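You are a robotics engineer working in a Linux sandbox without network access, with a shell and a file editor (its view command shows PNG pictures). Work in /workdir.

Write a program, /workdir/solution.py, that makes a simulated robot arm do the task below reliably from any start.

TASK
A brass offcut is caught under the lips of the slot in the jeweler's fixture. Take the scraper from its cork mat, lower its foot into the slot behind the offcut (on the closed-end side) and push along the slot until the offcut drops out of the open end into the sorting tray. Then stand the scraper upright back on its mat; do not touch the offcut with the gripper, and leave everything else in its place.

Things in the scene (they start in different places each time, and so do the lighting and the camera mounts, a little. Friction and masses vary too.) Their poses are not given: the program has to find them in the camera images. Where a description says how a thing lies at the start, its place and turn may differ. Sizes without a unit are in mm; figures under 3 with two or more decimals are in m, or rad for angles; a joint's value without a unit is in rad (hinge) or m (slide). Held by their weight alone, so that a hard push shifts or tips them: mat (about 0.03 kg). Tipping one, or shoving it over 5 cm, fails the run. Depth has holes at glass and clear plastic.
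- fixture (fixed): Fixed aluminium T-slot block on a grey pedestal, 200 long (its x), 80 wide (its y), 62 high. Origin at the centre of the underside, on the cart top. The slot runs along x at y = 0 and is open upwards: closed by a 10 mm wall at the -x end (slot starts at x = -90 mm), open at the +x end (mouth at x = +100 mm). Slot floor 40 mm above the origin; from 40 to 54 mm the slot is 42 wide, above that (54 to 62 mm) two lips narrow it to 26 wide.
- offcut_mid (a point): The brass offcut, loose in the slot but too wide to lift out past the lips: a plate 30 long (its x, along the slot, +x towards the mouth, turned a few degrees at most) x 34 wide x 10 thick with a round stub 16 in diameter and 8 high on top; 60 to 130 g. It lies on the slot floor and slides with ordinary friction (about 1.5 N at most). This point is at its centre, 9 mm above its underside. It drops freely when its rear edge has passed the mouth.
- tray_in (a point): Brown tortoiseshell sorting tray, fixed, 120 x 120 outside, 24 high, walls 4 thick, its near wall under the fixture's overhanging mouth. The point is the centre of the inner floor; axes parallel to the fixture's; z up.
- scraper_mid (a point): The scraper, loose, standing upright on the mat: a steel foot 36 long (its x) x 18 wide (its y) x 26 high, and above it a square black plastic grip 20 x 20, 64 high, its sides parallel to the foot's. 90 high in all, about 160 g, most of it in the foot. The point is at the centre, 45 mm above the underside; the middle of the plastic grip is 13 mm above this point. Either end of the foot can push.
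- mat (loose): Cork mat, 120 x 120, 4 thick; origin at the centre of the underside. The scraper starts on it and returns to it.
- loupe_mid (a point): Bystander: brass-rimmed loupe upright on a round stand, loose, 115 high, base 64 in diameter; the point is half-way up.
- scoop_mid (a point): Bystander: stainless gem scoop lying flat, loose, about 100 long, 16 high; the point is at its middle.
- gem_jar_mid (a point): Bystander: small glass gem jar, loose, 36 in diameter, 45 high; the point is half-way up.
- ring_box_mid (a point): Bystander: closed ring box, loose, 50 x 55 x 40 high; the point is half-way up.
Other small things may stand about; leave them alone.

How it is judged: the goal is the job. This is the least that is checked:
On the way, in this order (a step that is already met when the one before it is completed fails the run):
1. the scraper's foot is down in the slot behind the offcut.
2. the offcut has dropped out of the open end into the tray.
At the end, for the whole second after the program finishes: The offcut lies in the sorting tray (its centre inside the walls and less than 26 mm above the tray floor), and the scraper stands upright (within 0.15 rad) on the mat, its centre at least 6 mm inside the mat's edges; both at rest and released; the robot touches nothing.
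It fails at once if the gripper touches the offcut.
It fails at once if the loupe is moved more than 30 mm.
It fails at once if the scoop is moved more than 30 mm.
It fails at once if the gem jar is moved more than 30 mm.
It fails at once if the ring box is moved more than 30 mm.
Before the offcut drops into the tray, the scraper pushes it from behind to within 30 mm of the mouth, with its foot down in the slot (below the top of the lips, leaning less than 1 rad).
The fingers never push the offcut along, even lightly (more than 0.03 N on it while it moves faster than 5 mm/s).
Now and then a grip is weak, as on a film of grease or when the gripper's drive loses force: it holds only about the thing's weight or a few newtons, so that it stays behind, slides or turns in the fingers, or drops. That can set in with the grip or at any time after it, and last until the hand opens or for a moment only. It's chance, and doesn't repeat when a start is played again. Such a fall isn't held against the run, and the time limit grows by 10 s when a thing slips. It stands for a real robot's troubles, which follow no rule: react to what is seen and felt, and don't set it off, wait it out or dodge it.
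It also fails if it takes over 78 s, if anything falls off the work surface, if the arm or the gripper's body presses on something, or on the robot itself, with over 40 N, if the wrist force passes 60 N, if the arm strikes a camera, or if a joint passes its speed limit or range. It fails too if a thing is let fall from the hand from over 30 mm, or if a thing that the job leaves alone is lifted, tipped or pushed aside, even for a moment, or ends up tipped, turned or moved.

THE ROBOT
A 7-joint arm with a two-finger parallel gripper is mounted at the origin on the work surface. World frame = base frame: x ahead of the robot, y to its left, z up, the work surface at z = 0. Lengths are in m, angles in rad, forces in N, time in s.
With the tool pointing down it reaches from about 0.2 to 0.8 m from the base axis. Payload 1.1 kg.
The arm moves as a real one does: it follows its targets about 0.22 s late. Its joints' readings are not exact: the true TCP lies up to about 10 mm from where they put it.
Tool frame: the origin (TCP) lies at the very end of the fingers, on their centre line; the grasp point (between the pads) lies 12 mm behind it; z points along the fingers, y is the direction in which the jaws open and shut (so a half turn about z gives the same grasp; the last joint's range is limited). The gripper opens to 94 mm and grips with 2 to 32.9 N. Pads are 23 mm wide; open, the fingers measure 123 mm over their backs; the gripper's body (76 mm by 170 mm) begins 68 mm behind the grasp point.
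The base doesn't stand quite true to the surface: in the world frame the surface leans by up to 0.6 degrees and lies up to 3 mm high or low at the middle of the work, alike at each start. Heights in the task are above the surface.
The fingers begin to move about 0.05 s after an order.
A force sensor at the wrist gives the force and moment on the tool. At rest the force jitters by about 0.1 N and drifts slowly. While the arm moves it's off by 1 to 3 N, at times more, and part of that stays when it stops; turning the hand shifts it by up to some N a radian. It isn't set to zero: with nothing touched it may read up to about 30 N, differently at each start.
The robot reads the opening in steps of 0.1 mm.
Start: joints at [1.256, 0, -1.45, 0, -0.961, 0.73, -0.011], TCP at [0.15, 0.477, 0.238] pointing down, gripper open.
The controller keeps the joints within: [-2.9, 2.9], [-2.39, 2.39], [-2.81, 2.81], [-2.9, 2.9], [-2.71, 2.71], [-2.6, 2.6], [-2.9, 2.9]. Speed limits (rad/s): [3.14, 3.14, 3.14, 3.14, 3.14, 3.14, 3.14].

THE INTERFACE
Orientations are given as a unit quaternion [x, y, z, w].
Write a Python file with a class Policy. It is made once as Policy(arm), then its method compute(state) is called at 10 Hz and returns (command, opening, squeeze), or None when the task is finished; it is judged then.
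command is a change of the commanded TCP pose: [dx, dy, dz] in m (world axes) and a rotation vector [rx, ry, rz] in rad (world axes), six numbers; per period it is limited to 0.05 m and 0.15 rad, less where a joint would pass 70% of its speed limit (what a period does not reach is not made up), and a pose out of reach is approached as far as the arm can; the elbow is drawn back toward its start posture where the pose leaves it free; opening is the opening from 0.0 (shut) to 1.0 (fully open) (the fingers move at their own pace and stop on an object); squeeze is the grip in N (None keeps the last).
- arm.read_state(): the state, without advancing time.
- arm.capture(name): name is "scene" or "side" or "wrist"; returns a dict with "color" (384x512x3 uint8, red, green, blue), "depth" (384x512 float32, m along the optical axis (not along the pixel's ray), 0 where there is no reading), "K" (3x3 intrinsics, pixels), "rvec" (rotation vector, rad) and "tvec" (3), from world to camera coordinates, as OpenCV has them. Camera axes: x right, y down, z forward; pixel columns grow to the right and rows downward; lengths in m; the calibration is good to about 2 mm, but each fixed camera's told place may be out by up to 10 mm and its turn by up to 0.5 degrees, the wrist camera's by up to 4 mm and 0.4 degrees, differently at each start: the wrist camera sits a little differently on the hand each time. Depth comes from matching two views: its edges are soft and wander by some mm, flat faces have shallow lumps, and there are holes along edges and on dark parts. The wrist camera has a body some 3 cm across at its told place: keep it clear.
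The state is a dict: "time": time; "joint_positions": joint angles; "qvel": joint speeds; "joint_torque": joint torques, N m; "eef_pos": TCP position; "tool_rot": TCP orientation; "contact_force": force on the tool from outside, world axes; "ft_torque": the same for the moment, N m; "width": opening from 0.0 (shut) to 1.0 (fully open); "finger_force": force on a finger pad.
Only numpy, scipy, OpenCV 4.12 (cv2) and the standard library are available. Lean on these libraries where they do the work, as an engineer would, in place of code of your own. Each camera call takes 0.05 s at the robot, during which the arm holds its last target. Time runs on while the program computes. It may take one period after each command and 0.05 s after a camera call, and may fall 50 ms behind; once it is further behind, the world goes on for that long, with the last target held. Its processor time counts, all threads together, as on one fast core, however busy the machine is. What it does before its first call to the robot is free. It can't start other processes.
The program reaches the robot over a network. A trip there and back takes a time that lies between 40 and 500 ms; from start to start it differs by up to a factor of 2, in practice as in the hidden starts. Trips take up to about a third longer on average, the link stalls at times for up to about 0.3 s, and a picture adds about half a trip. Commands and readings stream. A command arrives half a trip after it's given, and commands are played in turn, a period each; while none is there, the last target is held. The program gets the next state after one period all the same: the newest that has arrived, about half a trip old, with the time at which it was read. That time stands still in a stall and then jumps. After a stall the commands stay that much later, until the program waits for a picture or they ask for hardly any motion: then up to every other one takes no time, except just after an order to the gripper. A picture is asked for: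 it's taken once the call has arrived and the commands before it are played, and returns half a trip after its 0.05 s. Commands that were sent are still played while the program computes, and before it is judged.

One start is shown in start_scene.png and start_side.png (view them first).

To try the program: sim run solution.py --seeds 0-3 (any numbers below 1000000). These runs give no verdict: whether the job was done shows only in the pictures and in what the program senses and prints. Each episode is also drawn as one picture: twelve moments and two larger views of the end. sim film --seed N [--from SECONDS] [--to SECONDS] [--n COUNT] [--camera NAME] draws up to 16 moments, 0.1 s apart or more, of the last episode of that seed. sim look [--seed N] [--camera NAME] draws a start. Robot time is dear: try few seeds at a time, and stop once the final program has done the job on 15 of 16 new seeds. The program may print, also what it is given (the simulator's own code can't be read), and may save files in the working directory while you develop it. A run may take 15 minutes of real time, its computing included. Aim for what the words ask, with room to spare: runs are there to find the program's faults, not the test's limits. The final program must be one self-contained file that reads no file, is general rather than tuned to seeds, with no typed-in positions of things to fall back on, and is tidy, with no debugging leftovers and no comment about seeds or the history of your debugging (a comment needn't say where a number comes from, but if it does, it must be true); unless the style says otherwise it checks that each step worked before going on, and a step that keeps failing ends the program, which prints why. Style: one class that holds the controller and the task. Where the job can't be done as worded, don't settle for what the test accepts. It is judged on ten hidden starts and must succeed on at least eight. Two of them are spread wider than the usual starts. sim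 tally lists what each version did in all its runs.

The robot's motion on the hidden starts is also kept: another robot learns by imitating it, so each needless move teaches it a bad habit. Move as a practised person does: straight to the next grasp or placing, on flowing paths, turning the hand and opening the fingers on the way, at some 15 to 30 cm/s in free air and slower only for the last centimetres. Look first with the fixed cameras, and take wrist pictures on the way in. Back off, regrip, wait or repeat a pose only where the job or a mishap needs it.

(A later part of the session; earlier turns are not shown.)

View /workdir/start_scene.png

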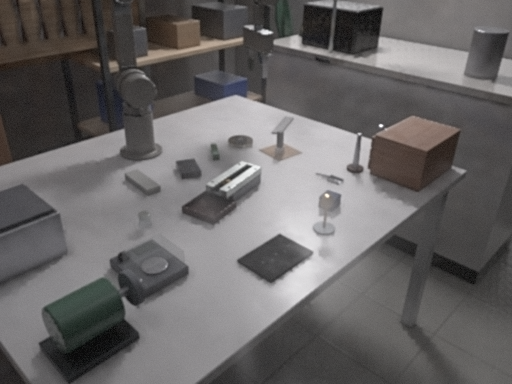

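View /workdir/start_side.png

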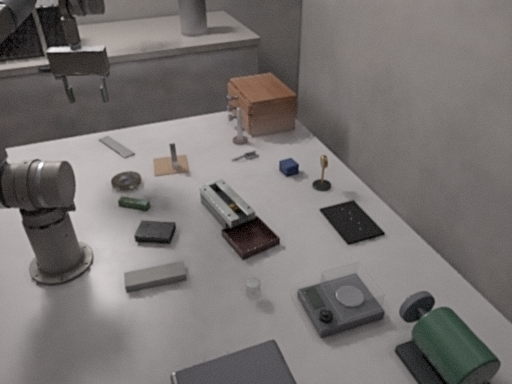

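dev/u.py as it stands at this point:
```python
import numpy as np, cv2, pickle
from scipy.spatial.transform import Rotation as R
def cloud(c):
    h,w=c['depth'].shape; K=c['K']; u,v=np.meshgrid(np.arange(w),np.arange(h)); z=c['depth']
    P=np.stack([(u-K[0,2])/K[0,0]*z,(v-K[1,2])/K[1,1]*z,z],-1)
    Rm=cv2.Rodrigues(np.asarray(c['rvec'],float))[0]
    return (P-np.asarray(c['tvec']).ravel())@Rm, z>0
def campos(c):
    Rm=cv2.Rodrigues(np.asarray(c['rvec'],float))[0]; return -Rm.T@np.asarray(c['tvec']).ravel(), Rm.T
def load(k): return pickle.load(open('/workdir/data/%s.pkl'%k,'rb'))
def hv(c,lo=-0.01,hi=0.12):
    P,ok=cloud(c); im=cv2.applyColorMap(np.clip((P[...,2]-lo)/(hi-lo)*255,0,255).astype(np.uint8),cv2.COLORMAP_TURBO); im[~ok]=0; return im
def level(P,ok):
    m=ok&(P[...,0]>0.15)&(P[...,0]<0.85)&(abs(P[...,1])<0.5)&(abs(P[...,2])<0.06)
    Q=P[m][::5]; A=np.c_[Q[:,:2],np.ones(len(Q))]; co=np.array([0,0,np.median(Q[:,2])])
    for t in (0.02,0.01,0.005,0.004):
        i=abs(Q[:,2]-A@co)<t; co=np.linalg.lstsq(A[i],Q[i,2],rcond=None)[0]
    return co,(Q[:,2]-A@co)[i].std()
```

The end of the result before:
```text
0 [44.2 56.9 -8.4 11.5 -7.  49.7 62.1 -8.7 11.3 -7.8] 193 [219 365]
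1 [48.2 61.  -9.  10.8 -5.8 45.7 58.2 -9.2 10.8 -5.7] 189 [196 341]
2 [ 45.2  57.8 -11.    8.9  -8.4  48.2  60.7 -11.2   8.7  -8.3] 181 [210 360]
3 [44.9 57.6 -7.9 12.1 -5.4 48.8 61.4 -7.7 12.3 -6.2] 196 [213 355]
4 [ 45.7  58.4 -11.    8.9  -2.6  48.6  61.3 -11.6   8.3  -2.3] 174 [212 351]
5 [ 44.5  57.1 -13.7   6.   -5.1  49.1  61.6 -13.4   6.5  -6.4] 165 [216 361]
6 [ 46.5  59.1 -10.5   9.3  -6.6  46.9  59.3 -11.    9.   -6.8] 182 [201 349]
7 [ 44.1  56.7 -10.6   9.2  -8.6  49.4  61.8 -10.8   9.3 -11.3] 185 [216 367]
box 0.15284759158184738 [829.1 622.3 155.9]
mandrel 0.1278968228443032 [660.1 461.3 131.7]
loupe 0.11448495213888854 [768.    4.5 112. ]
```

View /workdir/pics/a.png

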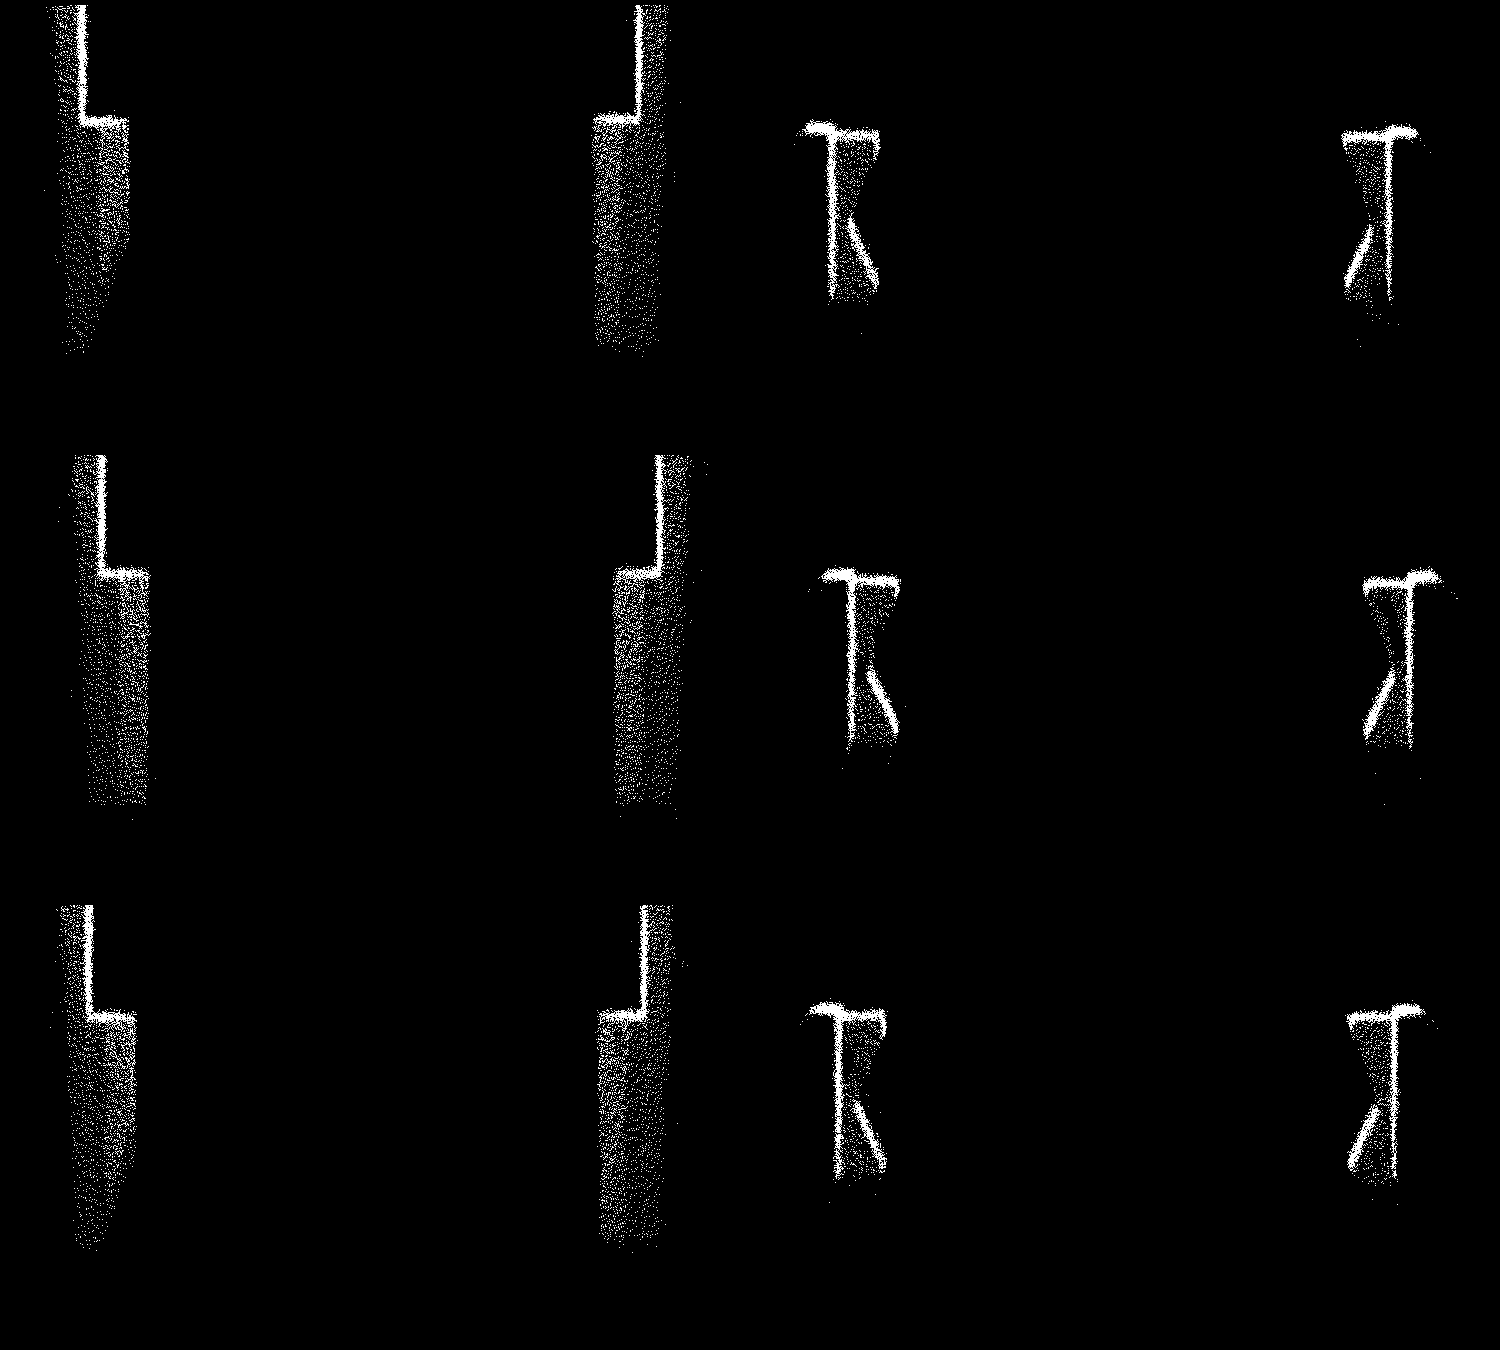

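```bash
cd /workdir; cat > solution.py <<'E'
"""Push the brass offcut out of the fixture's slot with the scraper, then put the scraper back.

The fixed cameras give a rough map of the bench; wrist pictures taken on the way in give the
exact poses. The hand leans forward over the scraper, so that the wrist camera sees past its own
bracket to the front lower edge of the foot (the "toe"), the slot and the tray. The toe is
measured in the same pictures as the slot, which cancels calibration errors and shows any slip.

A hand pose is [x, y, z, heading, lean] of the grasp point: the heading points to the camera's
side of the hand, and the lean tips the wrist that way. Lengths are in m, durations in periods.
"""
from types import SimpleNamespace

import cv2
import numpy as np
from scipy.optimize import least_squares
from scipy.spatial.transform import Rotation
from scipy.special import expit


class Policy:
    # Fixture and mat.
    HALF_LENGTH, HALF_WIDTH, LIP_TOP = 0.100, 0.040, 0.062
    SLOT_START, SLOT_HALF_WIDTH, SLOT_DEPTH = -0.090, 0.013, 0.022
    MAT_SIZE, MAT_TOP = 0.120, 0.004
    # Scraper, as two boxes (centre, half sizes) about the middle of its underside.
    FOOT_HALF, GRIP_HEIGHT, SCRAPER_HEIGHT = 0.018, 0.058, 0.090
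    SCRAPER_BOXES = (((0, 0, 0.013), (0.018, 0.009, 0.013)),
                     ((0, 0, 0.058), (0.010, 0.010, 0.032)))
    # Hand.
    GRASP_TO_TCP, MAX_OPENING = 0.012, 0.094
    LEAN, OPEN, SQUEEZE = np.radians(25), 0.55, 20.0
    # Motion.
    MAX_STEP, MAX_TURN = 0.030, 0.14    # per period
    VIEW_RISE = 0.125                   # of the hand over the grip when it looks at the scraper
    CARRY_GAP = 0.035                   # under the foot in transit
    FLOOR_GAP = 0.005                   # under the foot in the slot
    BUMP_FORCE, TOUCH_FORCE = 12.0, 4.0
    SLIP = 0.005                        # a larger shift of the toe in the hand is a slip
    MAX_PICKS, MAX_PUSHES = 6, 4
    # Height map of the bench.
    CELL, MAP_REACH = 0.004, 1.0

    def __init__(self, arm):
        self.arm = arm
        self.state = None
        self.script = self.task()
        self.pose = self.goal = self.sent = None
        self.velocity = np.zeros(5)
        self.strokes = []
        self.opening = 1.0
        self.holding = False
        self.delivered = False
        self.pushes = 0

    def compute(self, state):
        self.state = state
        try:
            return next(self.script, None)
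        except RuntimeError as reason:
            print(f"Giving up: {reason}.")
            return None

    # ------------------------------------------------------------------ task

    def task(self):
        """RuntimeError ends the program; InterruptedError is a mishap that a new grip cures."""
        self.pose = self.measured_pose()
        self.goal, self.sent = self.pose.copy(), self.tcp_pose(self.pose)
        self.survey()
        self.calibrate_wrist()
        yield from self.sight_scraper()
        for _ in range(self.MAX_PICKS):
            try:
                yield from self.pick_scraper()
                while not self.delivered:
                    yield from self.enter_slot()
                    yield from self.push_offcut()
                yield from self.return_scraper()
                print("Done: the offcut is in the tray and the scraper stands on its mat.")
                return
            except InterruptedError as mishap:
                print(f"{self.state['time']:.1f} s: {mishap}; taking a new grip.")
                yield from self.find_scraper_again()
        raise RuntimeError(f"{self.MAX_PICKS} grips on the scraper did not finish the job")

    def sight_scraper(self):
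        """Set off for the scraper, and find which way its foot points once it is in view."""
        guess = self.scraper.grip.copy()
        guess[2] += self.table_height(guess)
        heading = self.pose[3] + np.clip(self.fixture.heading - self.pose[3], -0.5, 0.5)
        self.opening = self.OPEN
        self.move(self.view_pose(np.r_[guess, heading, self.LEAN]))
        for _ in range(3):
            for _ in range(4):
                yield self.step()
            while self.strokes and not self.in_view(guess):
                yield self.step()
            if self.locate_scraper(self.look(), guess):
                return
        yield from self.search(guess)

    def pick_scraper(self):
        """Grip the scraper, lift it and check that it came along."""
        grasp = self.plan_grasp()
        if np.abs(self.view_pose(grasp) - self.pose).dot([1, 1, 1, 0.1, 0.1]) > 0.05:
            self.move(self.view_pose(grasp))
            yield from self.glide(until=3)
            if not self.locate_scraper(view := self.look(), self.scraper.grip):
                raise InterruptedError("the scraper is not where it was")
            self.locate_mat(view)
            grasp = self.plan_grasp()
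        self.move(self.view_pose(grasp), periods=5)
        self.move(grasp)
        yield from self.glide(guard=self.BUMP_FORCE)
        yield from self.arrive(0.005)
        yield from self.close_hand()
        if not self.scraper.upright:
            yield from self.stand_scraper_up()
            raise InterruptedError("the scraper was lying down and now stands on its mat")
        self.toe = np.array([self.FOOT_HALF, 0.0, -self.GRIP_HEIGHT])
        self.move(self.raised(grasp, self.carry_height(grasp, self.next_stop())))
        yield from self.glide(until=2)
        support = self.scraper.grip[2] - self.GRIP_HEIGHT
        if self.has_slipped(self.look()):
            yield from self.set_down(grasp, support)
            raise InterruptedError("the scraper slipped as it was lifted")

    def enter_slot(self):
        """Carry the scraper to the closed end and lower its foot behind the offcut."""
        for back in (0.0, 0.03, -0.03):
            over = self.slot_pose(self.SLOT_START - back, self.SLOT_DEPTH + self.CARRY_GAP)
            yield from self.carry(over)
            view = self.look()
            if self.locate_fixture(view):
                break
        else:
            raise RuntimeError("the wrist camera cannot find the closed end of the slot")
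        slipped = self.has_slipped(view)
        gap_end = min(self.offcut_rear(view), self.SLOT_START + 0.080)
        if gap_end - self.SLOT_START < 2 * self.FOOT_HALF + 0.004:
            raise RuntimeError("there is no room for the foot behind the offcut")
        along = (self.SLOT_START + gap_end) / 2
        down = self.slot_pose(along, self.FLOOR_GAP)
        self.move(np.r_[down[:2], self.goal[2], down[3:]], periods=6)
        yield from self.glide(until=4)
        if slipped:
            yield from self.set_down(down, self.slot_floor(along))
            raise InterruptedError("the scraper slipped on the way to the slot")
        self.move(down, periods=9)
        yield from self.glide(until=2, guard=self.BUMP_FORCE)

    def push_offcut(self):
        """Push until the toe is just past the mouth, lift out and look into the tray."""
        self.pushes += 1
        along = self.HALF_LENGTH - self.FOOT_HALF + 0.004
        end = self.slot_pose(along, self.FLOOR_GAP)
        self.move(end, speed=0.12)
        yield from self.glide(until=1, guard=self.BUMP_FORCE)
        self.move(self.slot_pose(along, self.SLOT_DEPTH + self.CARRY_GAP), periods=7)
        yield from self.glide(until=1)
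        view = self.look()
        self.delivered = self.offcut_in_tray(view)
        if not self.delivered and self.pushes == self.MAX_PUSHES:
            raise RuntimeError(f"the offcut is not in the tray after {self.pushes} pushes")
        if self.has_slipped(view):
            yield from self.set_down(self.slot_pose(along - 0.010, 0), self.slot_floor(along))
            raise InterruptedError("the scraper slipped in the slot")

    def return_scraper(self):
        """Stand the scraper in the middle of its mat, let go and check that it stands."""
        over = self.mat_pose(self.LEAN)
        yield from self.carry(over)
        self.has_slipped(self.look())
        yield from self.set_down(over, self.table_height(self.mat) + self.MAT_TOP)
        self.move(self.view_pose(self.goal))
        yield from self.glide(until=1)
        if not (self.locate_scraper(self.look(), self.scraper.grip) and self.scraper.upright
                and np.linalg.norm(self.scraper.grip[:2] - self.mat) < 0.04):
            raise InterruptedError("the scraper is not standing on its mat")
        yield from self.glide()

    def carry(self, target):
        """Take the scraper to just short of a pose, clear of whatever stands on the way."""
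        height = self.carry_height(self.goal, target)
        if height > self.goal[2] + 0.01:
            self.move(self.raised(self.goal, height))
            yield from self.glide(until=3)
        if height > target[2] + 0.02:
            self.move(self.raised(target, height))
            yield from self.glide(until=4)
        self.move(target)
        yield from self.glide(until=3)

    def set_down(self, spot, support):
        """Lower the scraper at a spot until it touches a support of known height; let go."""
        contact = self.raised(spot, support - self.toe[2])
        if np.linalg.norm(self.goal[:2] - spot[:2]) > 0.003:
            self.move(self.raised(spot, self.goal[2]))
            yield from self.glide(until=2)
        self.move(self.raised(contact, min(contact[2] + 0.006, self.goal[2])))
        yield from self.glide(until=2, guard=self.BUMP_FORCE)
        self.move(self.raised(contact, contact[2] - 0.001), periods=5)
        yield from self.glide(guard=self.TOUCH_FORCE, expect_contact=True)
        yield from self.arrive(0.003)
        self.scraper.grip = np.r_[spot[:2], support + self.GRIP_HEIGHT]
        yield from self.open_hand()

    # -------------------------------------------------------------- recovery

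    def find_scraper_again(self):
        """After a mishap: let go of the scraper if need be, rise and see where it is."""
        if self.holding:
            yield from self.back_out()
        yield from self.open_hand()
        guess = self.scraper.grip.copy()
        above = self.view_pose(np.r_[guess, self.goal[3], self.LEAN])
        if self.goal[2] < above[2] - 0.02:
            self.move(self.raised(self.goal, above[2]))
            yield from self.glide(until=3)
        self.move(above)
        yield from self.glide()
        if not self.locate_scraper(self.look(), guess):
            yield from self.search(guess)

    def back_out(self):
        """The held scraper ran into something: lift it clear and stand it on its mat."""
        try:
            over = self.mat_pose(self.LEAN)
            yield from self.carry(over)
            self.has_slipped(self.look())
            yield from self.set_down(over, self.table_height(self.mat) + self.MAT_TOP)
        except InterruptedError as mishap:
            if self.holding:
                raise RuntimeError(f"the scraper cannot be set down ({mishap})") from None

    def search(self, centre):
        """Look for the scraper from higher up: at, before and behind a place."""
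        ahead = self.direction(self.goal[3])
        for offset in (-0.04, -0.18, 0.10):
            spot = centre[:2] + offset * ahead
            self.move(np.r_[spot, self.table_height(spot) + 0.27, self.goal[3], self.LEAN])
            yield from self.glide()
            if self.locate_scraper(self.look(), centre, radius=0.35):
                return
        raise RuntimeError("the scraper cannot be found")

    def stand_scraper_up(self):
        """Lift a scraper that was gripped lying down, turn it upright and set it on its mat."""
        lean = self.goal[4] - self.scraper.lean
        over = self.mat_pose(lean)
        self.toe = np.array([self.FOOT_HALF, 0.0, -self.GRIP_HEIGHT])
        self.move(self.raised(self.goal, self.carry_height(self.goal, over) + 0.02))
        yield from self.glide(until=4)
        self.move(np.r_[self.goal[:4], lean])
        yield from self.glide(until=6)
        yield from self.carry(over)
        yield from self.set_down(over, self.table_height(self.mat) + self.MAT_TOP)

    # -------------------------------------------------------------- planning

    def plan_grasp(self):
        """Of the ways to take the grip, the one with least turning that leaves the hand room."""
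        scraper = self.scraper
        jaws = scraper.axes[:, 1]
        if not scraper.upright and abs(scraper.axes[2, 0]) < abs(jaws[2]):
            jaws = scraper.axes[:, 0]
        bearing = np.arctan2(scraper.grip[1], scraper.grip[0])
        options = []
        for side in (-np.pi / 2, np.pi / 2):
            heading = bearing + self.wrap(np.arctan2(jaws[1], jaws[0]) + side - bearing)
            slant = np.arctan2(scraper.axes[:2, 2] @ self.direction(heading), scraper.axes[2, 2])
            lean = self.LEAN if scraper.upright else np.clip(slant, -0.7, 0.7)
            pose = np.r_[scraper.grip, heading, lean]
            pose[2] = max(pose[2], self.table_height(pose) + 0.019)
            onward = self.fixture.heading if scraper.upright else heading
            cost = abs(heading - self.pose[3]) + abs(onward - heading)
            options.append((cost + self.awkwardness(pose), slant, pose))
        _, scraper.lean, pose = min(options, key=lambda option: option[0])
        if self.hand_clearance(pose) < 0:
            raise RuntimeError("there is no room for the hand round the scraper")
        return pose

    def mat_pose(self, lean):
        """The pose that holds the scraper over the middle of the mat, with least turning."""
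        contact = self.table_height(self.mat) + self.MAT_TOP + self.GRIP_HEIGHT
        poses = [np.r_[self.mat, contact, self.goal[3] + turn, lean]
                 for turn in np.radians(np.arange(-180, 181, 15))]
        best = min(poses, key=lambda pose: abs(pose[3] - self.goal[3]) + self.awkwardness(pose))
        return self.raised(best, contact + self.LIP_TOP + self.CARRY_GAP - self.MAT_TOP)

    def slot_pose(self, along, gap):
        """The pose that holds the foot at a place along the slot, a gap above its floor."""
        toe = self.from_fixture(along + self.FOOT_HALF)
        grasp = toe - self.turn_2d(self.fixture.heading) @ self.toe[:2]
        height = self.slot_floor(along) + gap - self.toe[2]
        return np.r_[grasp, height, self.fixture.heading, self.LEAN]

    def slot_floor(self, along):
        return self.table_height(self.from_fixture(along)) + self.fixture.top - self.SLOT_DEPTH

    def view_pose(self, grasp):
        """The pose on the way down to a grasp from which the camera sees the whole scraper."""
        back = 0.015 + 0.12 * (self.LEAN - grasp[4])
        return grasp + np.r_[-back * self.direction(grasp[3]), self.VIEW_RISE, 0, 0]

    def next_stop(self):
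        return self.mat if self.delivered else self.from_fixture(self.SLOT_START)

    def carry_height(self, start, end):
        """Height of the grasp point at which the foot clears the bench between two places."""
        path = np.linspace(start[:2], end[:2], 40)
        band = path[:, None] + 0.025 * np.array([[0, 0], [1, 0], [-1, 0], [0, 1], [0, -1]])
        tallest = max(self.LIP_TOP, self.clutter[self.cells(band)].max() - 0.010)
        return self.table_height(path[20]) + tallest + self.CARRY_GAP + self.GRIP_HEIGHT

    def awkwardness(self, pose):
        """A cost for poses near the end of the last joint's range or close to other things."""
        twist = abs(pose[3] - np.arctan2(pose[1], pose[0]))
        return 20 * max(0, twist - 2.3) + 500 * max(0, 0.02 - self.hand_clearance(pose))

    def hand_clearance(self, pose):
        """Least height of the gripper's body and the camera over the things on the bench."""
        body = np.mgrid[-0.038:0.039:0.019, -0.085:0.086:0.017, -0.15:-0.06:0.041].reshape(3, -1)
        camera = np.mgrid[-0.085:-0.04:0.02, -0.02:0.021:0.02, -0.15:-0.09:0.028].reshape(3, -1)
        points = self.orientation(pose).apply(np.c_[body, camera].T) + pose[:3]
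        return (points[:, 2] - self.table_height(points) - self.clutter[self.cells(points)]).min()

    # ------------------------------------------------------------ controller

    def move(self, goal, speed=0.28, periods=None):
        """Add a smooth stroke to a goal. Strokes that overlap in time add up to one curve."""
        change = goal - self.goal
        if periods is None:
            travel = 1.5 * np.linalg.norm(change[:3]) / (0.1 * speed)
            turning = 1.3 * np.linalg.norm(change[3:]) / self.MAX_TURN
            periods = max(travel + 2, turning + 2, 4)
        self.strokes.append(SimpleNamespace(change=change, length=periods, left=periods))
        self.goal = np.array(goal, float)

    def pose_after(self, periods):
        pose = self.goal.copy()
        for stroke in self.strokes:
            rest = max(stroke.left - periods, 0) / stroke.length
            pose -= stroke.change * rest ** 2 * (3 - 2 * rest)
        return pose

    def step(self):
        """The next command. The strokes' clock slows where they would be too fast."""
        change = self.pose_after(1) - self.pose
        clock = 1 / max(1, np.linalg.norm(change[:3]) / self.MAX_STEP,
                        np.linalg.norm(change[3:]) / self.MAX_TURN)
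        pose = self.pose_after(clock)
        for stroke in self.strokes:
            stroke.left -= clock
        self.strokes = [stroke for stroke in self.strokes if stroke.left > 1e-6]
        self.velocity, self.pose = pose - self.pose, pose
        (last_tcp, last_turn), (tcp, turn) = self.sent, self.tcp_pose(pose)
        self.sent = tcp, turn
        command = np.r_[tcp - last_tcp, (turn * last_turn.inv()).as_rotvec()]
        return command, self.opening, self.SQUEEZE

    def glide(self, until=0, guard=None, expect_contact=False):
        """Play the strokes until some periods before their end, watching grip and force."""
        baseline = np.array(self.state["contact_force"])
        while any(stroke.left > until for stroke in self.strokes):
            yield self.step()
            if self.holding and self.state["width"] * self.MAX_OPENING < 0.012:
                self.holding = False
                here = self.measured_pose()
                self.scraper.grip = np.r_[here[:2], here[2] - self.CARRY_GAP - self.LIP_TOP / 2]
                self.stop(self.pose)
                raise InterruptedError("the scraper left the fingers")
            if guard and np.linalg.norm(self.state["contact_force"] - baseline) > guard:
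                self.stop(self.measured_pose())
                yield self.step()
                if not expect_contact:
                    raise InterruptedError("the hand met something on its way")

    def stop(self, pose):
        self.strokes = []
        self.goal = pose.copy()

    def arrive(self, tolerance):
        """Wait for the arm to catch up with its goal, and make up what it falls short by."""
        for period in range(1, 25):
            miss = self.goal - self.measured_pose()
            if np.linalg.norm(miss[:3]) < tolerance and np.abs(miss[3:]).max() < 0.03:
                return
            if period % 8 == 0 and np.abs(self.state["qvel"]).max() < 0.05:
                self.sent = self.tcp_pose(self.measured_pose())
            yield self.step()
        raise RuntimeError("the arm does not reach its goal")

    def close_hand(self):
        self.opening = 0.0
        for _ in range(15):
            last = self.state["width"]
            yield self.step()
            width = self.state["width"] * self.MAX_OPENING
            if width < 0.012:
                break
            if width < 0.024 and self.state["finger_force"] > 0 and (
                    self.state["finger_force"] > self.SQUEEZE / 2 or self.state["width"] == last):
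                self.holding = True
                return
        raise InterruptedError("the fingers did not close on the grip")

    def open_hand(self):
        self.opening, self.holding = self.OPEN, False
        for _ in range(15):
            if self.state["width"] * self.MAX_OPENING > 0.026:
                return
            yield self.step()
        raise RuntimeError("the fingers do not open")

    def measured_pose(self):
        turn = Rotation.from_quat(self.state["tool_rot"])
        across, along = turn.apply([0, 1, 0]), turn.apply([0, 0, 1])
        heading = np.arctan2(-across[0], across[1])
        if self.pose is not None:
            heading = self.pose[3] + self.wrap(heading - self.pose[3])
        lean = np.arctan2(-along[:2] @ self.direction(heading), -along[2])
        return np.r_[self.state["eef_pos"] - self.GRASP_TO_TCP * along, heading, lean]

    def tcp_pose(self, pose):
        turn = self.orientation(pose)
        return pose[:3] + turn.apply([0, 0, self.GRASP_TO_TCP]), turn

    # ------------------------------------------------------------ perception

    def survey(self):
        """Rough places of the fixture, the mat and the scraper, and a map of what to avoid."""
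        for camera in ("side", "scene"):
            view = self.unproject(self.arm.capture(camera))
            reach = np.linalg.norm(view.points[..., :2], axis=-1)
            view.valid &= (reach < self.MAP_REACH - 0.02) & (view.points[..., 0] > -0.1)
            self.level(view)
            view.valid &= (view.height > -0.02) & (view.height < 0.2)
            if self.survey_fixture(view) and self.survey_scraper(view):
                return
        raise RuntimeError("the fixed cameras do not show the fixture and the scraper on its mat")

    def survey_fixture(self, view):
        tops = view.points[view.valid & (np.abs(view.height - self.LIP_TOP) < 0.009)]
        size = 2 * np.array([self.HALF_LENGTH, self.HALF_WIDTH])
        boxes = [self.bounding_box(blob) for blob in self.blobs(tops, 100)]
        boxes = [box for box in boxes if np.abs(box.size - size).max() < 0.035]
        if not boxes:
            return False
        box = min(boxes, key=lambda box: np.abs(box.size - size).sum())
        # The mouth is the end that has the dark tray beyond it.
        local = (view.points[view.valid][:, :2] - box.centre) @ self.turn_2d(box.angle)
        shade = view.colour[view.valid].sum(axis=1)
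        beyond = [shade[(np.abs(local - [0.16 * end, 0]) < 0.04).all(axis=1)] for end in (1, -1)]
        ahead, behind = (np.median(part) if len(part) > 30 else np.inf for part in beyond)
        heading = self.wrap(box.angle + (0 if ahead < behind else np.pi))
        self.fixture = SimpleNamespace(centre=box.centre, heading=heading, top=self.LIP_TOP)
        return True

    def survey_scraper(self, view):
        tall = view.valid & (view.height > 0.04)
        for mat in self.cork_patches(view):
            beside = np.abs(self.to_fixture(mat.centre) - [0.05, 0]) > [0.17, 0.07]
            on_mat = np.linalg.norm(view.points[..., :2] - mat.centre, axis=-1) < 0.075
            local = np.abs(self.to_fixture(view.points))
            grip = tall & on_mat & ((local[..., 0] > 0.115) | (local[..., 1] > 0.055))
            if beside.any() and grip.sum() >= 10:
                break
        else:
            return False
        place = np.median(view.points[grip][:, :2], axis=0)
        self.mat = mat.centre
        self.scraper = SimpleNamespace(grip=np.r_[place, self.MAT_TOP + self.GRIP_HEIGHT])
        # The map leaves out the scraper, with the depth smear round its outline.
        near = np.linalg.norm(view.points[..., :2] - place, axis=-1) < 0.035
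        own = cv2.dilate(np.uint8(near & view.valid & (view.height > 0.01)), np.ones((9, 9)))
        things = view.valid & (view.height > 0.009) & (own == 0)
        clutter = np.zeros((round(2 * self.MAP_REACH / self.CELL),) * 2, np.float32)
        np.maximum.at(clutter, self.cells(view.points[things]), view.height[things])
        self.clutter = cv2.dilate(clutter, cv2.getStructuringElement(cv2.MORPH_ELLIPSE, (9, 9)))
        return True

    def cork_patches(self, view):
        """Flat, warm-coloured patches about as large as the mat, the likeliest first."""
        flat = view.valid & (view.height < 0.012)
        colour = view.colour[flat]
        warmth = (colour[:, 0] - colour[:, 2]) / (colour.sum(axis=1) + 30)
        cork = view.points[flat][warmth > np.median(warmth) + 0.04]
        boxes = [self.bounding_box(blob) for blob in self.blobs(cork, 100)]
        boxes = [box for box in boxes if np.abs(box.size - self.MAT_SIZE).max() < 0.05]
        return sorted(boxes, key=lambda box: np.abs(box.size - self.MAT_SIZE).sum())

    def calibrate_wrist(self):
        """With the arm at rest and the hand open, find the camera's offset from the fingers."""
        picture = self.arm.capture("wrist")
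        view = self.unproject(picture)
        tool = Rotation.from_quat(self.state["tool_rot"]).as_matrix()
        grasp = self.measured_pose()[:3]
        points = (view.points[view.valid & view.smooth] - grasp) @ tool
        pads = points[(np.abs(points - [0, 0, -0.025]) < [0.025, 0.075, 0.022]).all(axis=1)]
        left, right = pads[pads[:, 1] > 0], pads[pads[:, 1] < 0]
        if min(len(left), len(right)) < 100:
            raise RuntimeError("the wrist camera does not see the fingers")
        self.camera_error = np.array([
            np.percentile(pads[:, 0], [10, 98]).mean() - 0.001,
            (np.percentile(left[:, 1], 3) + np.percentile(right[:, 1], 97)) / 2, 0])
        self.camera_axes = tool.T @ view.axes
        self.camera_place = (view.origin - grasp) @ tool - self.camera_error
        self.intrinsics = np.asarray(picture["K"])
        # For each column of the picture, the row at which the hand begins to hide the bench.
        hand = view.valid & (picture["depth"] < 0.18)
        hand[-1] = True
        self.sill = cv2.erode(np.float32(hand.argmax(axis=0))[None], np.ones((1, 41)))[0]
        view.valid &= ~hand
        self.table = self.level(view)

    def in_view(self, grip):
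        """Whether a picture taken now would show a scraper that stands with its grip there."""
        pose = self.pose - self.velocity
        ends = grip + np.outer([-self.GRIP_HEIGHT, self.SCRAPER_HEIGHT - self.GRIP_HEIGHT], [0, 0, 1])
        local = self.orientation(pose).inv().apply(ends - pose[:3]) - self.camera_place
        pixels = local @ self.camera_axes @ self.intrinsics.T
        return all(0 < w and 40 < u / w < len(self.sill) - 40
                   and 30 < v / w < self.sill[int(u / w)] - 25 for u, v, w in pixels)

    def look(self):
        """A wrist picture as points, with the hand's pose at that moment; updates the table."""
        view = self.unproject(self.arm.capture("wrist"))
        view.tool = view.axes @ self.camera_axes.T
        shift = np.float32(view.tool @ self.camera_error)
        view.points -= shift
        view.origin = view.origin - shift
        view.grasp = view.origin - view.tool @ self.camera_place
        self.table = self.level(view)
        return view

    def locate_scraper(self, view, guess, radius=0.06):
        """Fit the scraper's shape to what stands out from the map near a guessed place."""
        keep = view.valid & view.smooth & (view.height > 0.008) & (view.height < 0.16)
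        points, height = view.points[keep], view.height[keep]
        new = height > self.clutter[self.cells(points)] + 0.005
        near = np.linalg.norm(points[:, :2] - guess[:2], axis=1) < radius + 0.06
        below_hand = (points - view.grasp) @ view.tool[:, 2] > 0.03
        blobs = self.blobs(points[new & near & below_hand], 120)
        distances = [np.linalg.norm(blob[:, :2].mean(axis=0) - guess[:2]) for blob in blobs]
        for index in np.argsort(distances)[:4]:
            scraper = distances[index] < radius and self.fit_scraper(blobs[index])
            if scraper:
                self.scraper = scraper
                return True
        return False

    def fit_scraper(self, points):
        """The scraper's pose that explains a blob of points, or None."""
        points = np.float64(points[::max(1, len(points) // 250)])
        middle = points.mean(axis=0)
        axis = np.linalg.svd(points - middle, full_matrices=False)[2][0]
        axis *= np.sign(axis[2])
        span = np.ptp(points @ axis)
        if not 0.035 < span < 0.115:
            return None
        top = np.percentile(points[:, 2], 97)
        in_slot = (np.abs(self.to_fixture(middle)) < [self.HALF_LENGTH + 0.01, 0.03]).all()
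        if axis[2] > 0.7:
            grip = np.r_[points[points[:, 2] > top - 0.004, :2].mean(axis=0),
                         top - self.SCRAPER_HEIGHT + self.GRIP_HEIGHT]
            headings = [self.fixture.heading] if in_slot else np.arange(12) * np.pi / 12
            starts = [(Rotation.from_euler("z", heading), grip) for heading in headings]
        else:
            centre = middle + axis * (np.percentile((points - middle) @ axis, [1, 99]).mean())
            starts = [(Rotation.align_vectors([end * axis, [0, 0, 1]], [[0, 0, 1], side],
                                              weights=[np.inf, 1])[0],
                       centre + 0.013 * end * axis - [0, 0, 0.007])
                      for end in (1, -1) for side in ([1, 0, 0], [0, 1, 0])]

        def misfit(change, turn, grip):
            axes = cv2.Rodrigues(change[3:] * 20)[0] @ turn
            local = (points - grip - change[:3]) @ axes + [0, 0, self.GRIP_HEIGHT]
            gaps = np.stack([np.abs(local - centre) - half for centre, half in self.SCRAPER_BOXES])
            outside = np.linalg.norm(np.maximum(gaps, 0), axis=2)
            return (outside + np.minimum(gaps.max(axis=2), 0)).min(axis=0)

        starts = [(turn.as_matrix(), grip) for turn, grip in starts]
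        starts.sort(key=lambda start: np.abs(misfit(np.zeros(6), *start)).sum())
        fits = [(least_squares(misfit, np.zeros(6), args=start, loss="soft_l1", f_scale=0.001,
                               x_scale=0.003, ftol=1e-3, max_nfev=15), start)
                for start in starts[:4]]
        fit, (turn, grip) = min(fits, key=lambda pair: pair[0].cost)
        if np.mean(np.abs(fit.fun) < 0.002) < 0.8:
            return None
        axes = cv2.Rodrigues(fit.x[3:] * 20)[0] @ turn
        return SimpleNamespace(grip=grip + fit.x[:3], axes=axes, upright=axes[2, 2] > np.cos(0.12))

    def locate_mat(self, view):
        """Improve the mat's place, if the picture shows all of it."""
        for patch in self.cork_patches(view):
            if (np.abs(patch.size - self.MAT_SIZE).max() < 0.015
                    and np.linalg.norm(patch.centre - self.mat) < 0.05):
                self.mat = patch.centre

    def locate_fixture(self, view):
        """Fit the outline of the lips and the closed end to the fixture's top face."""
        near = view.valid & (np.abs(self.to_fixture(view.points)) < [0.17, 0.10]).all(axis=-1)
        points, height = view.points[near], view.height[near]
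        level = np.abs(height - self.LIP_TOP) < 0.005
        blobs = self.blobs(points[level], 1500)
        if not blobs:
            return False
        top = np.median(height[level])
        face = self.to_fixture(max(blobs, key=len))
        start = [np.percentile(face[:, 0], 0.5) + self.HALF_LENGTH,
                 np.percentile(face[:, 1], [1, 99]).mean(), 0.0]
        # Each ray is followed to the plane of the top face: it either ends there or goes on.
        points, height = points[height < top + 0.005], height[height < top + 0.005]
        eye = view.origin[2] - self.table_height(view.origin)
        reach = ((eye - top) / (eye - height))[:, None]
        crossing = self.to_fixture(view.origin + (points - view.origin) * reach)
        solid = height > top - 0.006

        def inside(pose, where):
            local = (where - pose[:2]) @ self.turn_2d(pose[2])
            along, across = local[:, 0], np.abs(local[:, 1])
            block = np.minimum(self.HALF_LENGTH - np.abs(along), self.HALF_WIDTH - across)
            return np.minimum(block, np.maximum(across - self.SLOT_HALF_WIDTH,
                                                self.SLOT_START - along))

        pose = np.array(start)
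        for blur, stride in ((0.003, 8), (0.001, 1)):
            edge = np.flatnonzero(np.abs(inside(pose, crossing)) < 4 * blur)[::stride]
            fit = least_squares(lambda p: expit(inside(p, crossing[edge]) / blur) - solid[edge],
                                pose, x_scale=[0.001, 0.001, 0.01], ftol=1e-4, max_nfev=15)
            pose = fit.x
        along, across = ((crossing - pose[:2]) @ self.turn_2d(pose[2])).T
        past_end = (along < -self.HALF_LENGTH) & (np.abs(across) < self.HALF_WIDTH) & ~solid
        if past_end.sum() < 100 or along.max() < -0.02 or np.mean(np.abs(fit.fun) > 0.5) > 0.2:
            return False
        self.fixture = SimpleNamespace(centre=self.from_fixture(*pose[:2]),
                                       heading=self.fixture.heading + pose[2], top=top)
        return True

    def offcut_rear(self, view):
        """How far along the slot its floor is free, as far as the picture shows."""
        keep = view.valid & view.smooth
        along, across = self.to_fixture(view.points[keep]).T
        rise = view.height[keep] - self.fixture.top + self.SLOT_DEPTH
        brass = ((np.abs(across) < 0.008) & (along > self.SLOT_START + 0.01)
                 & (rise > 0.006) & (rise < 0.021))
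        return np.percentile(along[brass], 3) if brass.sum() > 40 else self.HALF_LENGTH

    def offcut_in_tray(self, view):
        keep = view.valid & view.smooth & (view.height > 0.009) & (view.height < 0.036)
        local = self.to_fixture(view.points[keep])
        return (np.abs(local - [0.150, 0]) < [0.044, 0.046]).all(axis=1).sum() > 120

    def has_slipped(self, view):
        """Measure the toe (ahead, left and up from the grasp point); has it left its place?"""
        upright = view.tool @ Rotation.from_euler("y", np.pi + self.LEAN).as_matrix().T
        keep = view.valid & view.smooth & (view.height > 0.012)
        points, height = view.points[keep], view.height[keep]
        local = (points - view.grasp) @ upright
        on_fixture = (np.abs(self.to_fixture(points)) < [0.13, 0.07]).all(axis=1)
        foot = local[(np.abs(local - [0.02, 0, -0.07]) < [0.03, 0.016, 0.05]).all(axis=1)
                     & (height > np.where(on_fixture, self.LIP_TOP + 0.004, 0))]
        if len(foot) < 20:
            return True
        bottom = np.percentile(foot[:, 2], 3)
        low = foot[foot[:, 2] < bottom + 0.012]
        self.toe = np.array([np.median(low[:, 0]), np.percentile(low[:, 1], [3, 97]).mean(),
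                             bottom - 0.002])
        return np.abs(self.toe[::2] - [self.FOOT_HALF, -self.GRIP_HEIGHT]).max() > self.SLIP

    # -------------------------------------------------------------- geometry

    @staticmethod
    def unproject(picture):
        """World points of a picture; `smooth` leaves out the smeared edges of its depth."""
        depth = picture["depth"]
        axes = cv2.Rodrigues(np.asarray(picture["rvec"], float))[0].T
        origin = -axes @ np.ravel(picture["tvec"])
        rays = np.float32(axes @ np.linalg.inv(picture["K"]))
        rows, columns = np.indices(depth.shape, np.float32)
        points = cv2.transform(cv2.merge([columns * depth, rows * depth, depth]),
                               np.c_[rays, origin])
        valid, window = depth > 0, np.ones((3, 3))
        spread = cv2.dilate(depth, window) - cv2.erode(np.where(valid, depth, 9), window)
        return SimpleNamespace(points=points, valid=valid, smooth=spread < 0.035 * depth,
                               colour=np.float32(picture["color"]), axes=axes, origin=origin)

    @staticmethod
    def level(view):
        """Fit the bench's plane z = a x + b y + c and give each point its height above it."""
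        points = np.float64(view.points[::4, ::4][view.valid[::4, ::4]])
        points = points[np.abs(points[:, 2]) < 0.04]
        if len(points) < 200:
            raise RuntimeError("the camera does not see the bench")
        terms = np.c_[points[:, :2], np.ones(len(points))]
        plane = np.array([0, 0, np.median(points[:, 2])])
        for band in (0.015, 0.008, 0.004, 0.0025, 0.002):
            on_plane = np.abs(points[:, 2] - terms @ plane) < band
            plane = np.linalg.lstsq(terms[on_plane], points[on_plane, 2], rcond=None)[0]
        view.height = view.points @ np.float32([-plane[0], -plane[1], 1]) - np.float32(plane[2])
        return plane

    def table_height(self, place):
        return place[..., :2] @ self.table[:2] + self.table[2]

    def cells(self, points):
        index = np.clip(points[..., :2] + self.MAP_REACH, 0, 2 * self.MAP_REACH - self.CELL)
        index = (index / self.CELL).astype(int)
        return index[..., 0], index[..., 1]

    def blobs(self, points, least):
        """Groups of at least so many points that hang together, seen from above."""
        grid = np.zeros((round(2 * self.MAP_REACH / self.CELL),) * 2, np.uint8)
        cells = self.cells(points)
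        grid[cells] = 1
        labels = cv2.connectedComponents(cv2.dilate(grid, np.ones((4, 4))))[1][cells]
        return [points[labels == label] for label in np.flatnonzero(np.bincount(labels) >= least)]

    @staticmethod
    def bounding_box(points):
        """The least rectangle round points seen from above; its angle is the long side's."""
        centre, size, angle = cv2.minAreaRect(np.ascontiguousarray(points[:, :2], np.float32))
        return SimpleNamespace(centre=np.array(centre), size=np.sort(size)[::-1],
                               angle=np.radians(angle + (90 if size[0] < size[1] else 0)))

    def to_fixture(self, points):
        return (points[..., :2] - self.fixture.centre) @ self.turn_2d(self.fixture.heading)

    def from_fixture(self, along, across=0.0):
        return self.fixture.centre + self.turn_2d(self.fixture.heading) @ [along, across]

    @staticmethod
    def orientation(pose):
        return Rotation.from_euler("ZY", [pose[3], np.pi + pose[4]])

    @staticmethod
    def raised(pose, height):
        return np.r_[pose[:2], height, pose[3:]]

    @staticmethod
    def direction(heading):
        return np.array([np.cos(heading), np.sin(heading)])

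    @staticmethod
    def turn_2d(angle):
        return np.array([[np.cos(angle), -np.sin(angle)], [np.sin(angle), np.cos(angle)]])

    @staticmethod
    def wrap(angle):
        return (angle + np.pi) % (2 * np.pi) - np.pi
E
cat > dev/off.py <<'E'
import sys,time; sys.path.insert(0,'/workdir')
from u import *
from solution import Policy
np.set_printoptions(precision=4,suppress=True,linewidth=200)
class Arm:
    def __init__(s,d): s.d=dict(d)
    def capture(s,n): return s.d[n]
def mk(d,scene=False):
    a=Arm(d)
    if scene: a.d['side']=a.d['scene']
    p=Policy(a);p.state=d['state'];p.pose=p.measured_pose();p.goal=p.pose.copy();p.survey();p.calibrate_wrist();return p
if __name__=='__main__':
  for k in range(8):
    for sc in (0,1):
      t=time.time()
      try:
        p=mk(load('g%02d'%k),sc);print(k,sc,p.fixture.centre,round(p.fixture.heading,2),p.mat,p.scraper.grip,p.camera_error,round(time.time()-t,3))
      except RuntimeError as e: print(k,sc,e)
  for k,g in (('p00','g01'),('p01','g00')):
    p=mk(load(g));log,pics=load(k)
    for i,c in enumerate(pics):
        p.arm.d['wrist']=c;t=time.time();v=p.look();t1=time.time()
        if i<4:
            ok=p.locate_scraper(v,p.scraper.grip);t2=time.time();p.locate_mat(v)
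            print(i,ok,p.scraper.grip,ok and (np.degrees(np.arctan2(*p.scraper.axes[1::-1,0]))%180,p.scraper.axes[:,2]),p.mat,round(t1-t,3),round(t2-t1,3),round(time.time()-t2,3))
        else:
            ok=p.locate_fixture(v);print(i,ok,p.fixture,p.offcut_rear(v),p.offcut_in_tray(v),round(time.time()-t1,3))
E
cd dev; OMP_NUM_THREADS=1 python3 off.py
```

```text
0 0 [0.4621 0.0574] -1.86 [0.394  0.3405] [0.4227 0.3177 0.062 ] [ 0.0003 -0.0027  0.    ] 0.115
0 1 [0.4629 0.0589] -1.89 [0.4013 0.3433] [0.4252 0.3265 0.062 ] [ 0.0003 -0.0027  0.    ] 0.074
1 0 [ 0.5844 -0.0222] -1.33 [0.3744 0.3852] [0.3544 0.3949 0.062 ] [-0.0002  0.0013  0.    ] 0.073
1 1 [ 0.5833 -0.0142] -1.28 [0.3758 0.389 ] [0.3475 0.4058 0.062 ] [-0.0002  0.0013  0.    ] 0.07
2 0 [ 0.5734 -0.0816] -1.53 [0.5542 0.2767] [0.5369 0.2427 0.062 ] [-0.0022 -0.0015  0.    ] 0.08
2 1 [ 0.5635 -0.0853] -1.53 [0.5439 0.2814] [0.5332 0.2375 0.062 ] [-0.0022 -0.0015  0.    ] 0.089
3 0 [0.5987 0.0695] -1.82 [0.4786 0.2548] [0.4704 0.2246 0.062 ] [ 0.0012 -0.002   0.    ] 0.082
3 1 [0.5873 0.0654] -1.84 [0.4642 0.2474] [0.4597 0.2211 0.062 ] [ 0.0012 -0.002   0.    ] 0.094
4 0 [ 0.6441 -0.0253] -1.81 [0.5151 0.2074] [0.544  0.2068 0.062 ] [-0.0024 -0.0014  0.    ] 0.103
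4 1 [ 0.6468 -0.023 ] -1.8 [0.5182 0.2044] [0.5465 0.2124 0.062 ] [-0.0024 -0.0014  0.    ] 0.075
5 0 [ 0.6441 -0.0572] -1.69 [0.4648 0.269 ] [0.4355 0.2783 0.062 ] [-0.0047 -0.0023  0.    ] 0.09
5 1 [ 0.6444 -0.0632] -1.64 [0.4601 0.2564] [0.4368 0.2696 0.062 ] [-0.0047 -0.0023  0.    ] 0.061
6 0 [0.6097 0.021 ] -1.75 [0.3437 0.3015] [0.3521 0.3139 0.062 ] [-0.0019 -0.0002  0.    ] 0.077
6 1 [0.616  0.0219] -1.69 [0.3527 0.3085] [0.3636 0.3258 0.062 ] [-0.0019 -0.0002  0.    ] 0.067
7 0 [ 0.6363 -0.0966] -1.64 [0.3707 0.3966] [0.4002 0.3724 0.062 ] [-0.0018 -0.0027  0.    ] 0.092
7 1 [ 0.6347 -0.1043] -1.6 [0.3633 0.3852] [0.3949 0.3736 0.062 ] [-0.0018 -0.0027  0.    ] 0.069
0 True [0.3484 0.3943 0.0611] (np.float64(63.442369447196775), array([0.0155, 0.    , 0.9999])) [0.3697 0.3843] 0.006 0.045 0.012
1 True [0.3478 0.3954 0.0609] (np.float64(63.78141304759638), array([ 0.0012, -0.0016,  1.    ])) [0.3688 0.3848] 0.005 0.029 0.011
2 True [0.3465 0.398  0.0619] (np.float64(60.67442157902607), array([0.0211, 0.0042, 0.9998])) [0.3667 0.3879] 0.006 0.038 0.013
3 True [0.3467 0.398  0.0621] (np.float64(60.25838043245662), array([0.0223, 0.004 , 0.9997])) [0.3663 0.3883] 0.006 0.038 0.011
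4 False namespace(centre=array([ 0.5844, -0.0222]), heading=np.float64(-1.3319990275154119), top=0.062) 0.1 False 0.016
5 True namespace(centre=array([ 0.5819, -0.0197]), heading=np.float64(-1.3004313364511733), top=np.float32(0.062038366)) 0.004668836088001686 False 0.032
6 False namespace(centre=array([ 0.5819, -0.0197]), heading=np.float64(-1.3004313364511733), top=np.float32(0.062038366)) 0.004916265712882677 False 0.038
7 False namespace(centre=array([ 0.5819, -0.0197]), heading=np.float64(-1.3004313364511733), top=np.float32(0.062038366)) 0.1 False 0.053
0 True [0.422  0.3169 0.0599] (np.float64(149.28919000539977), array([ 0.0141, -0.0042,  0.9999])) [0.3957 0.3353] 0.006 0.037 0.012
1 True [0.4221 0.3183 0.0599] (np.float64(148.51086654178005), array([ 0.0162, -0.0038,  0.9999])) [0.3942 0.3365] 0.005 0.03 0.011
2 True [0.4208 0.3212 0.0617] (np.float64(148.2131501483456), array([ 0.0225, -0.0034,  0.9997])) [0.3931 0.3396] 0.006 0.048 0.012
3 True [0.4211 0.3215 0.0617] (np.float64(146.5125399453899), array([ 0.0183, -0.0013,  0.9998])) [0.3929 0.3397] 0.006 0.031 0.011
4 True namespace(centre=array([0.4617, 0.0625]), heading=np.float64(-1.858281629817934), top=np.float32(0.062001422)) 0.1 False 0.037
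5 True namespace(centre=array([0.462 , 0.0624]), heading=np.float64(-1.863079153824847), top=np.float32(0.061993867)) 0.0046633623679959175 False 0.038
6 False namespace(centre=array([0.462 , 0.0624]), heading=np.float64(-1.863079153824847), top=np.float32(0.061993867)) 0.004675523950008111 False 0.039
7 False namespace(centre=array([0.462 , 0.0624]), heading=np.float64(-1.863079153824847), top=np.float32(0.061993867)) 0.1 False 0.04
```

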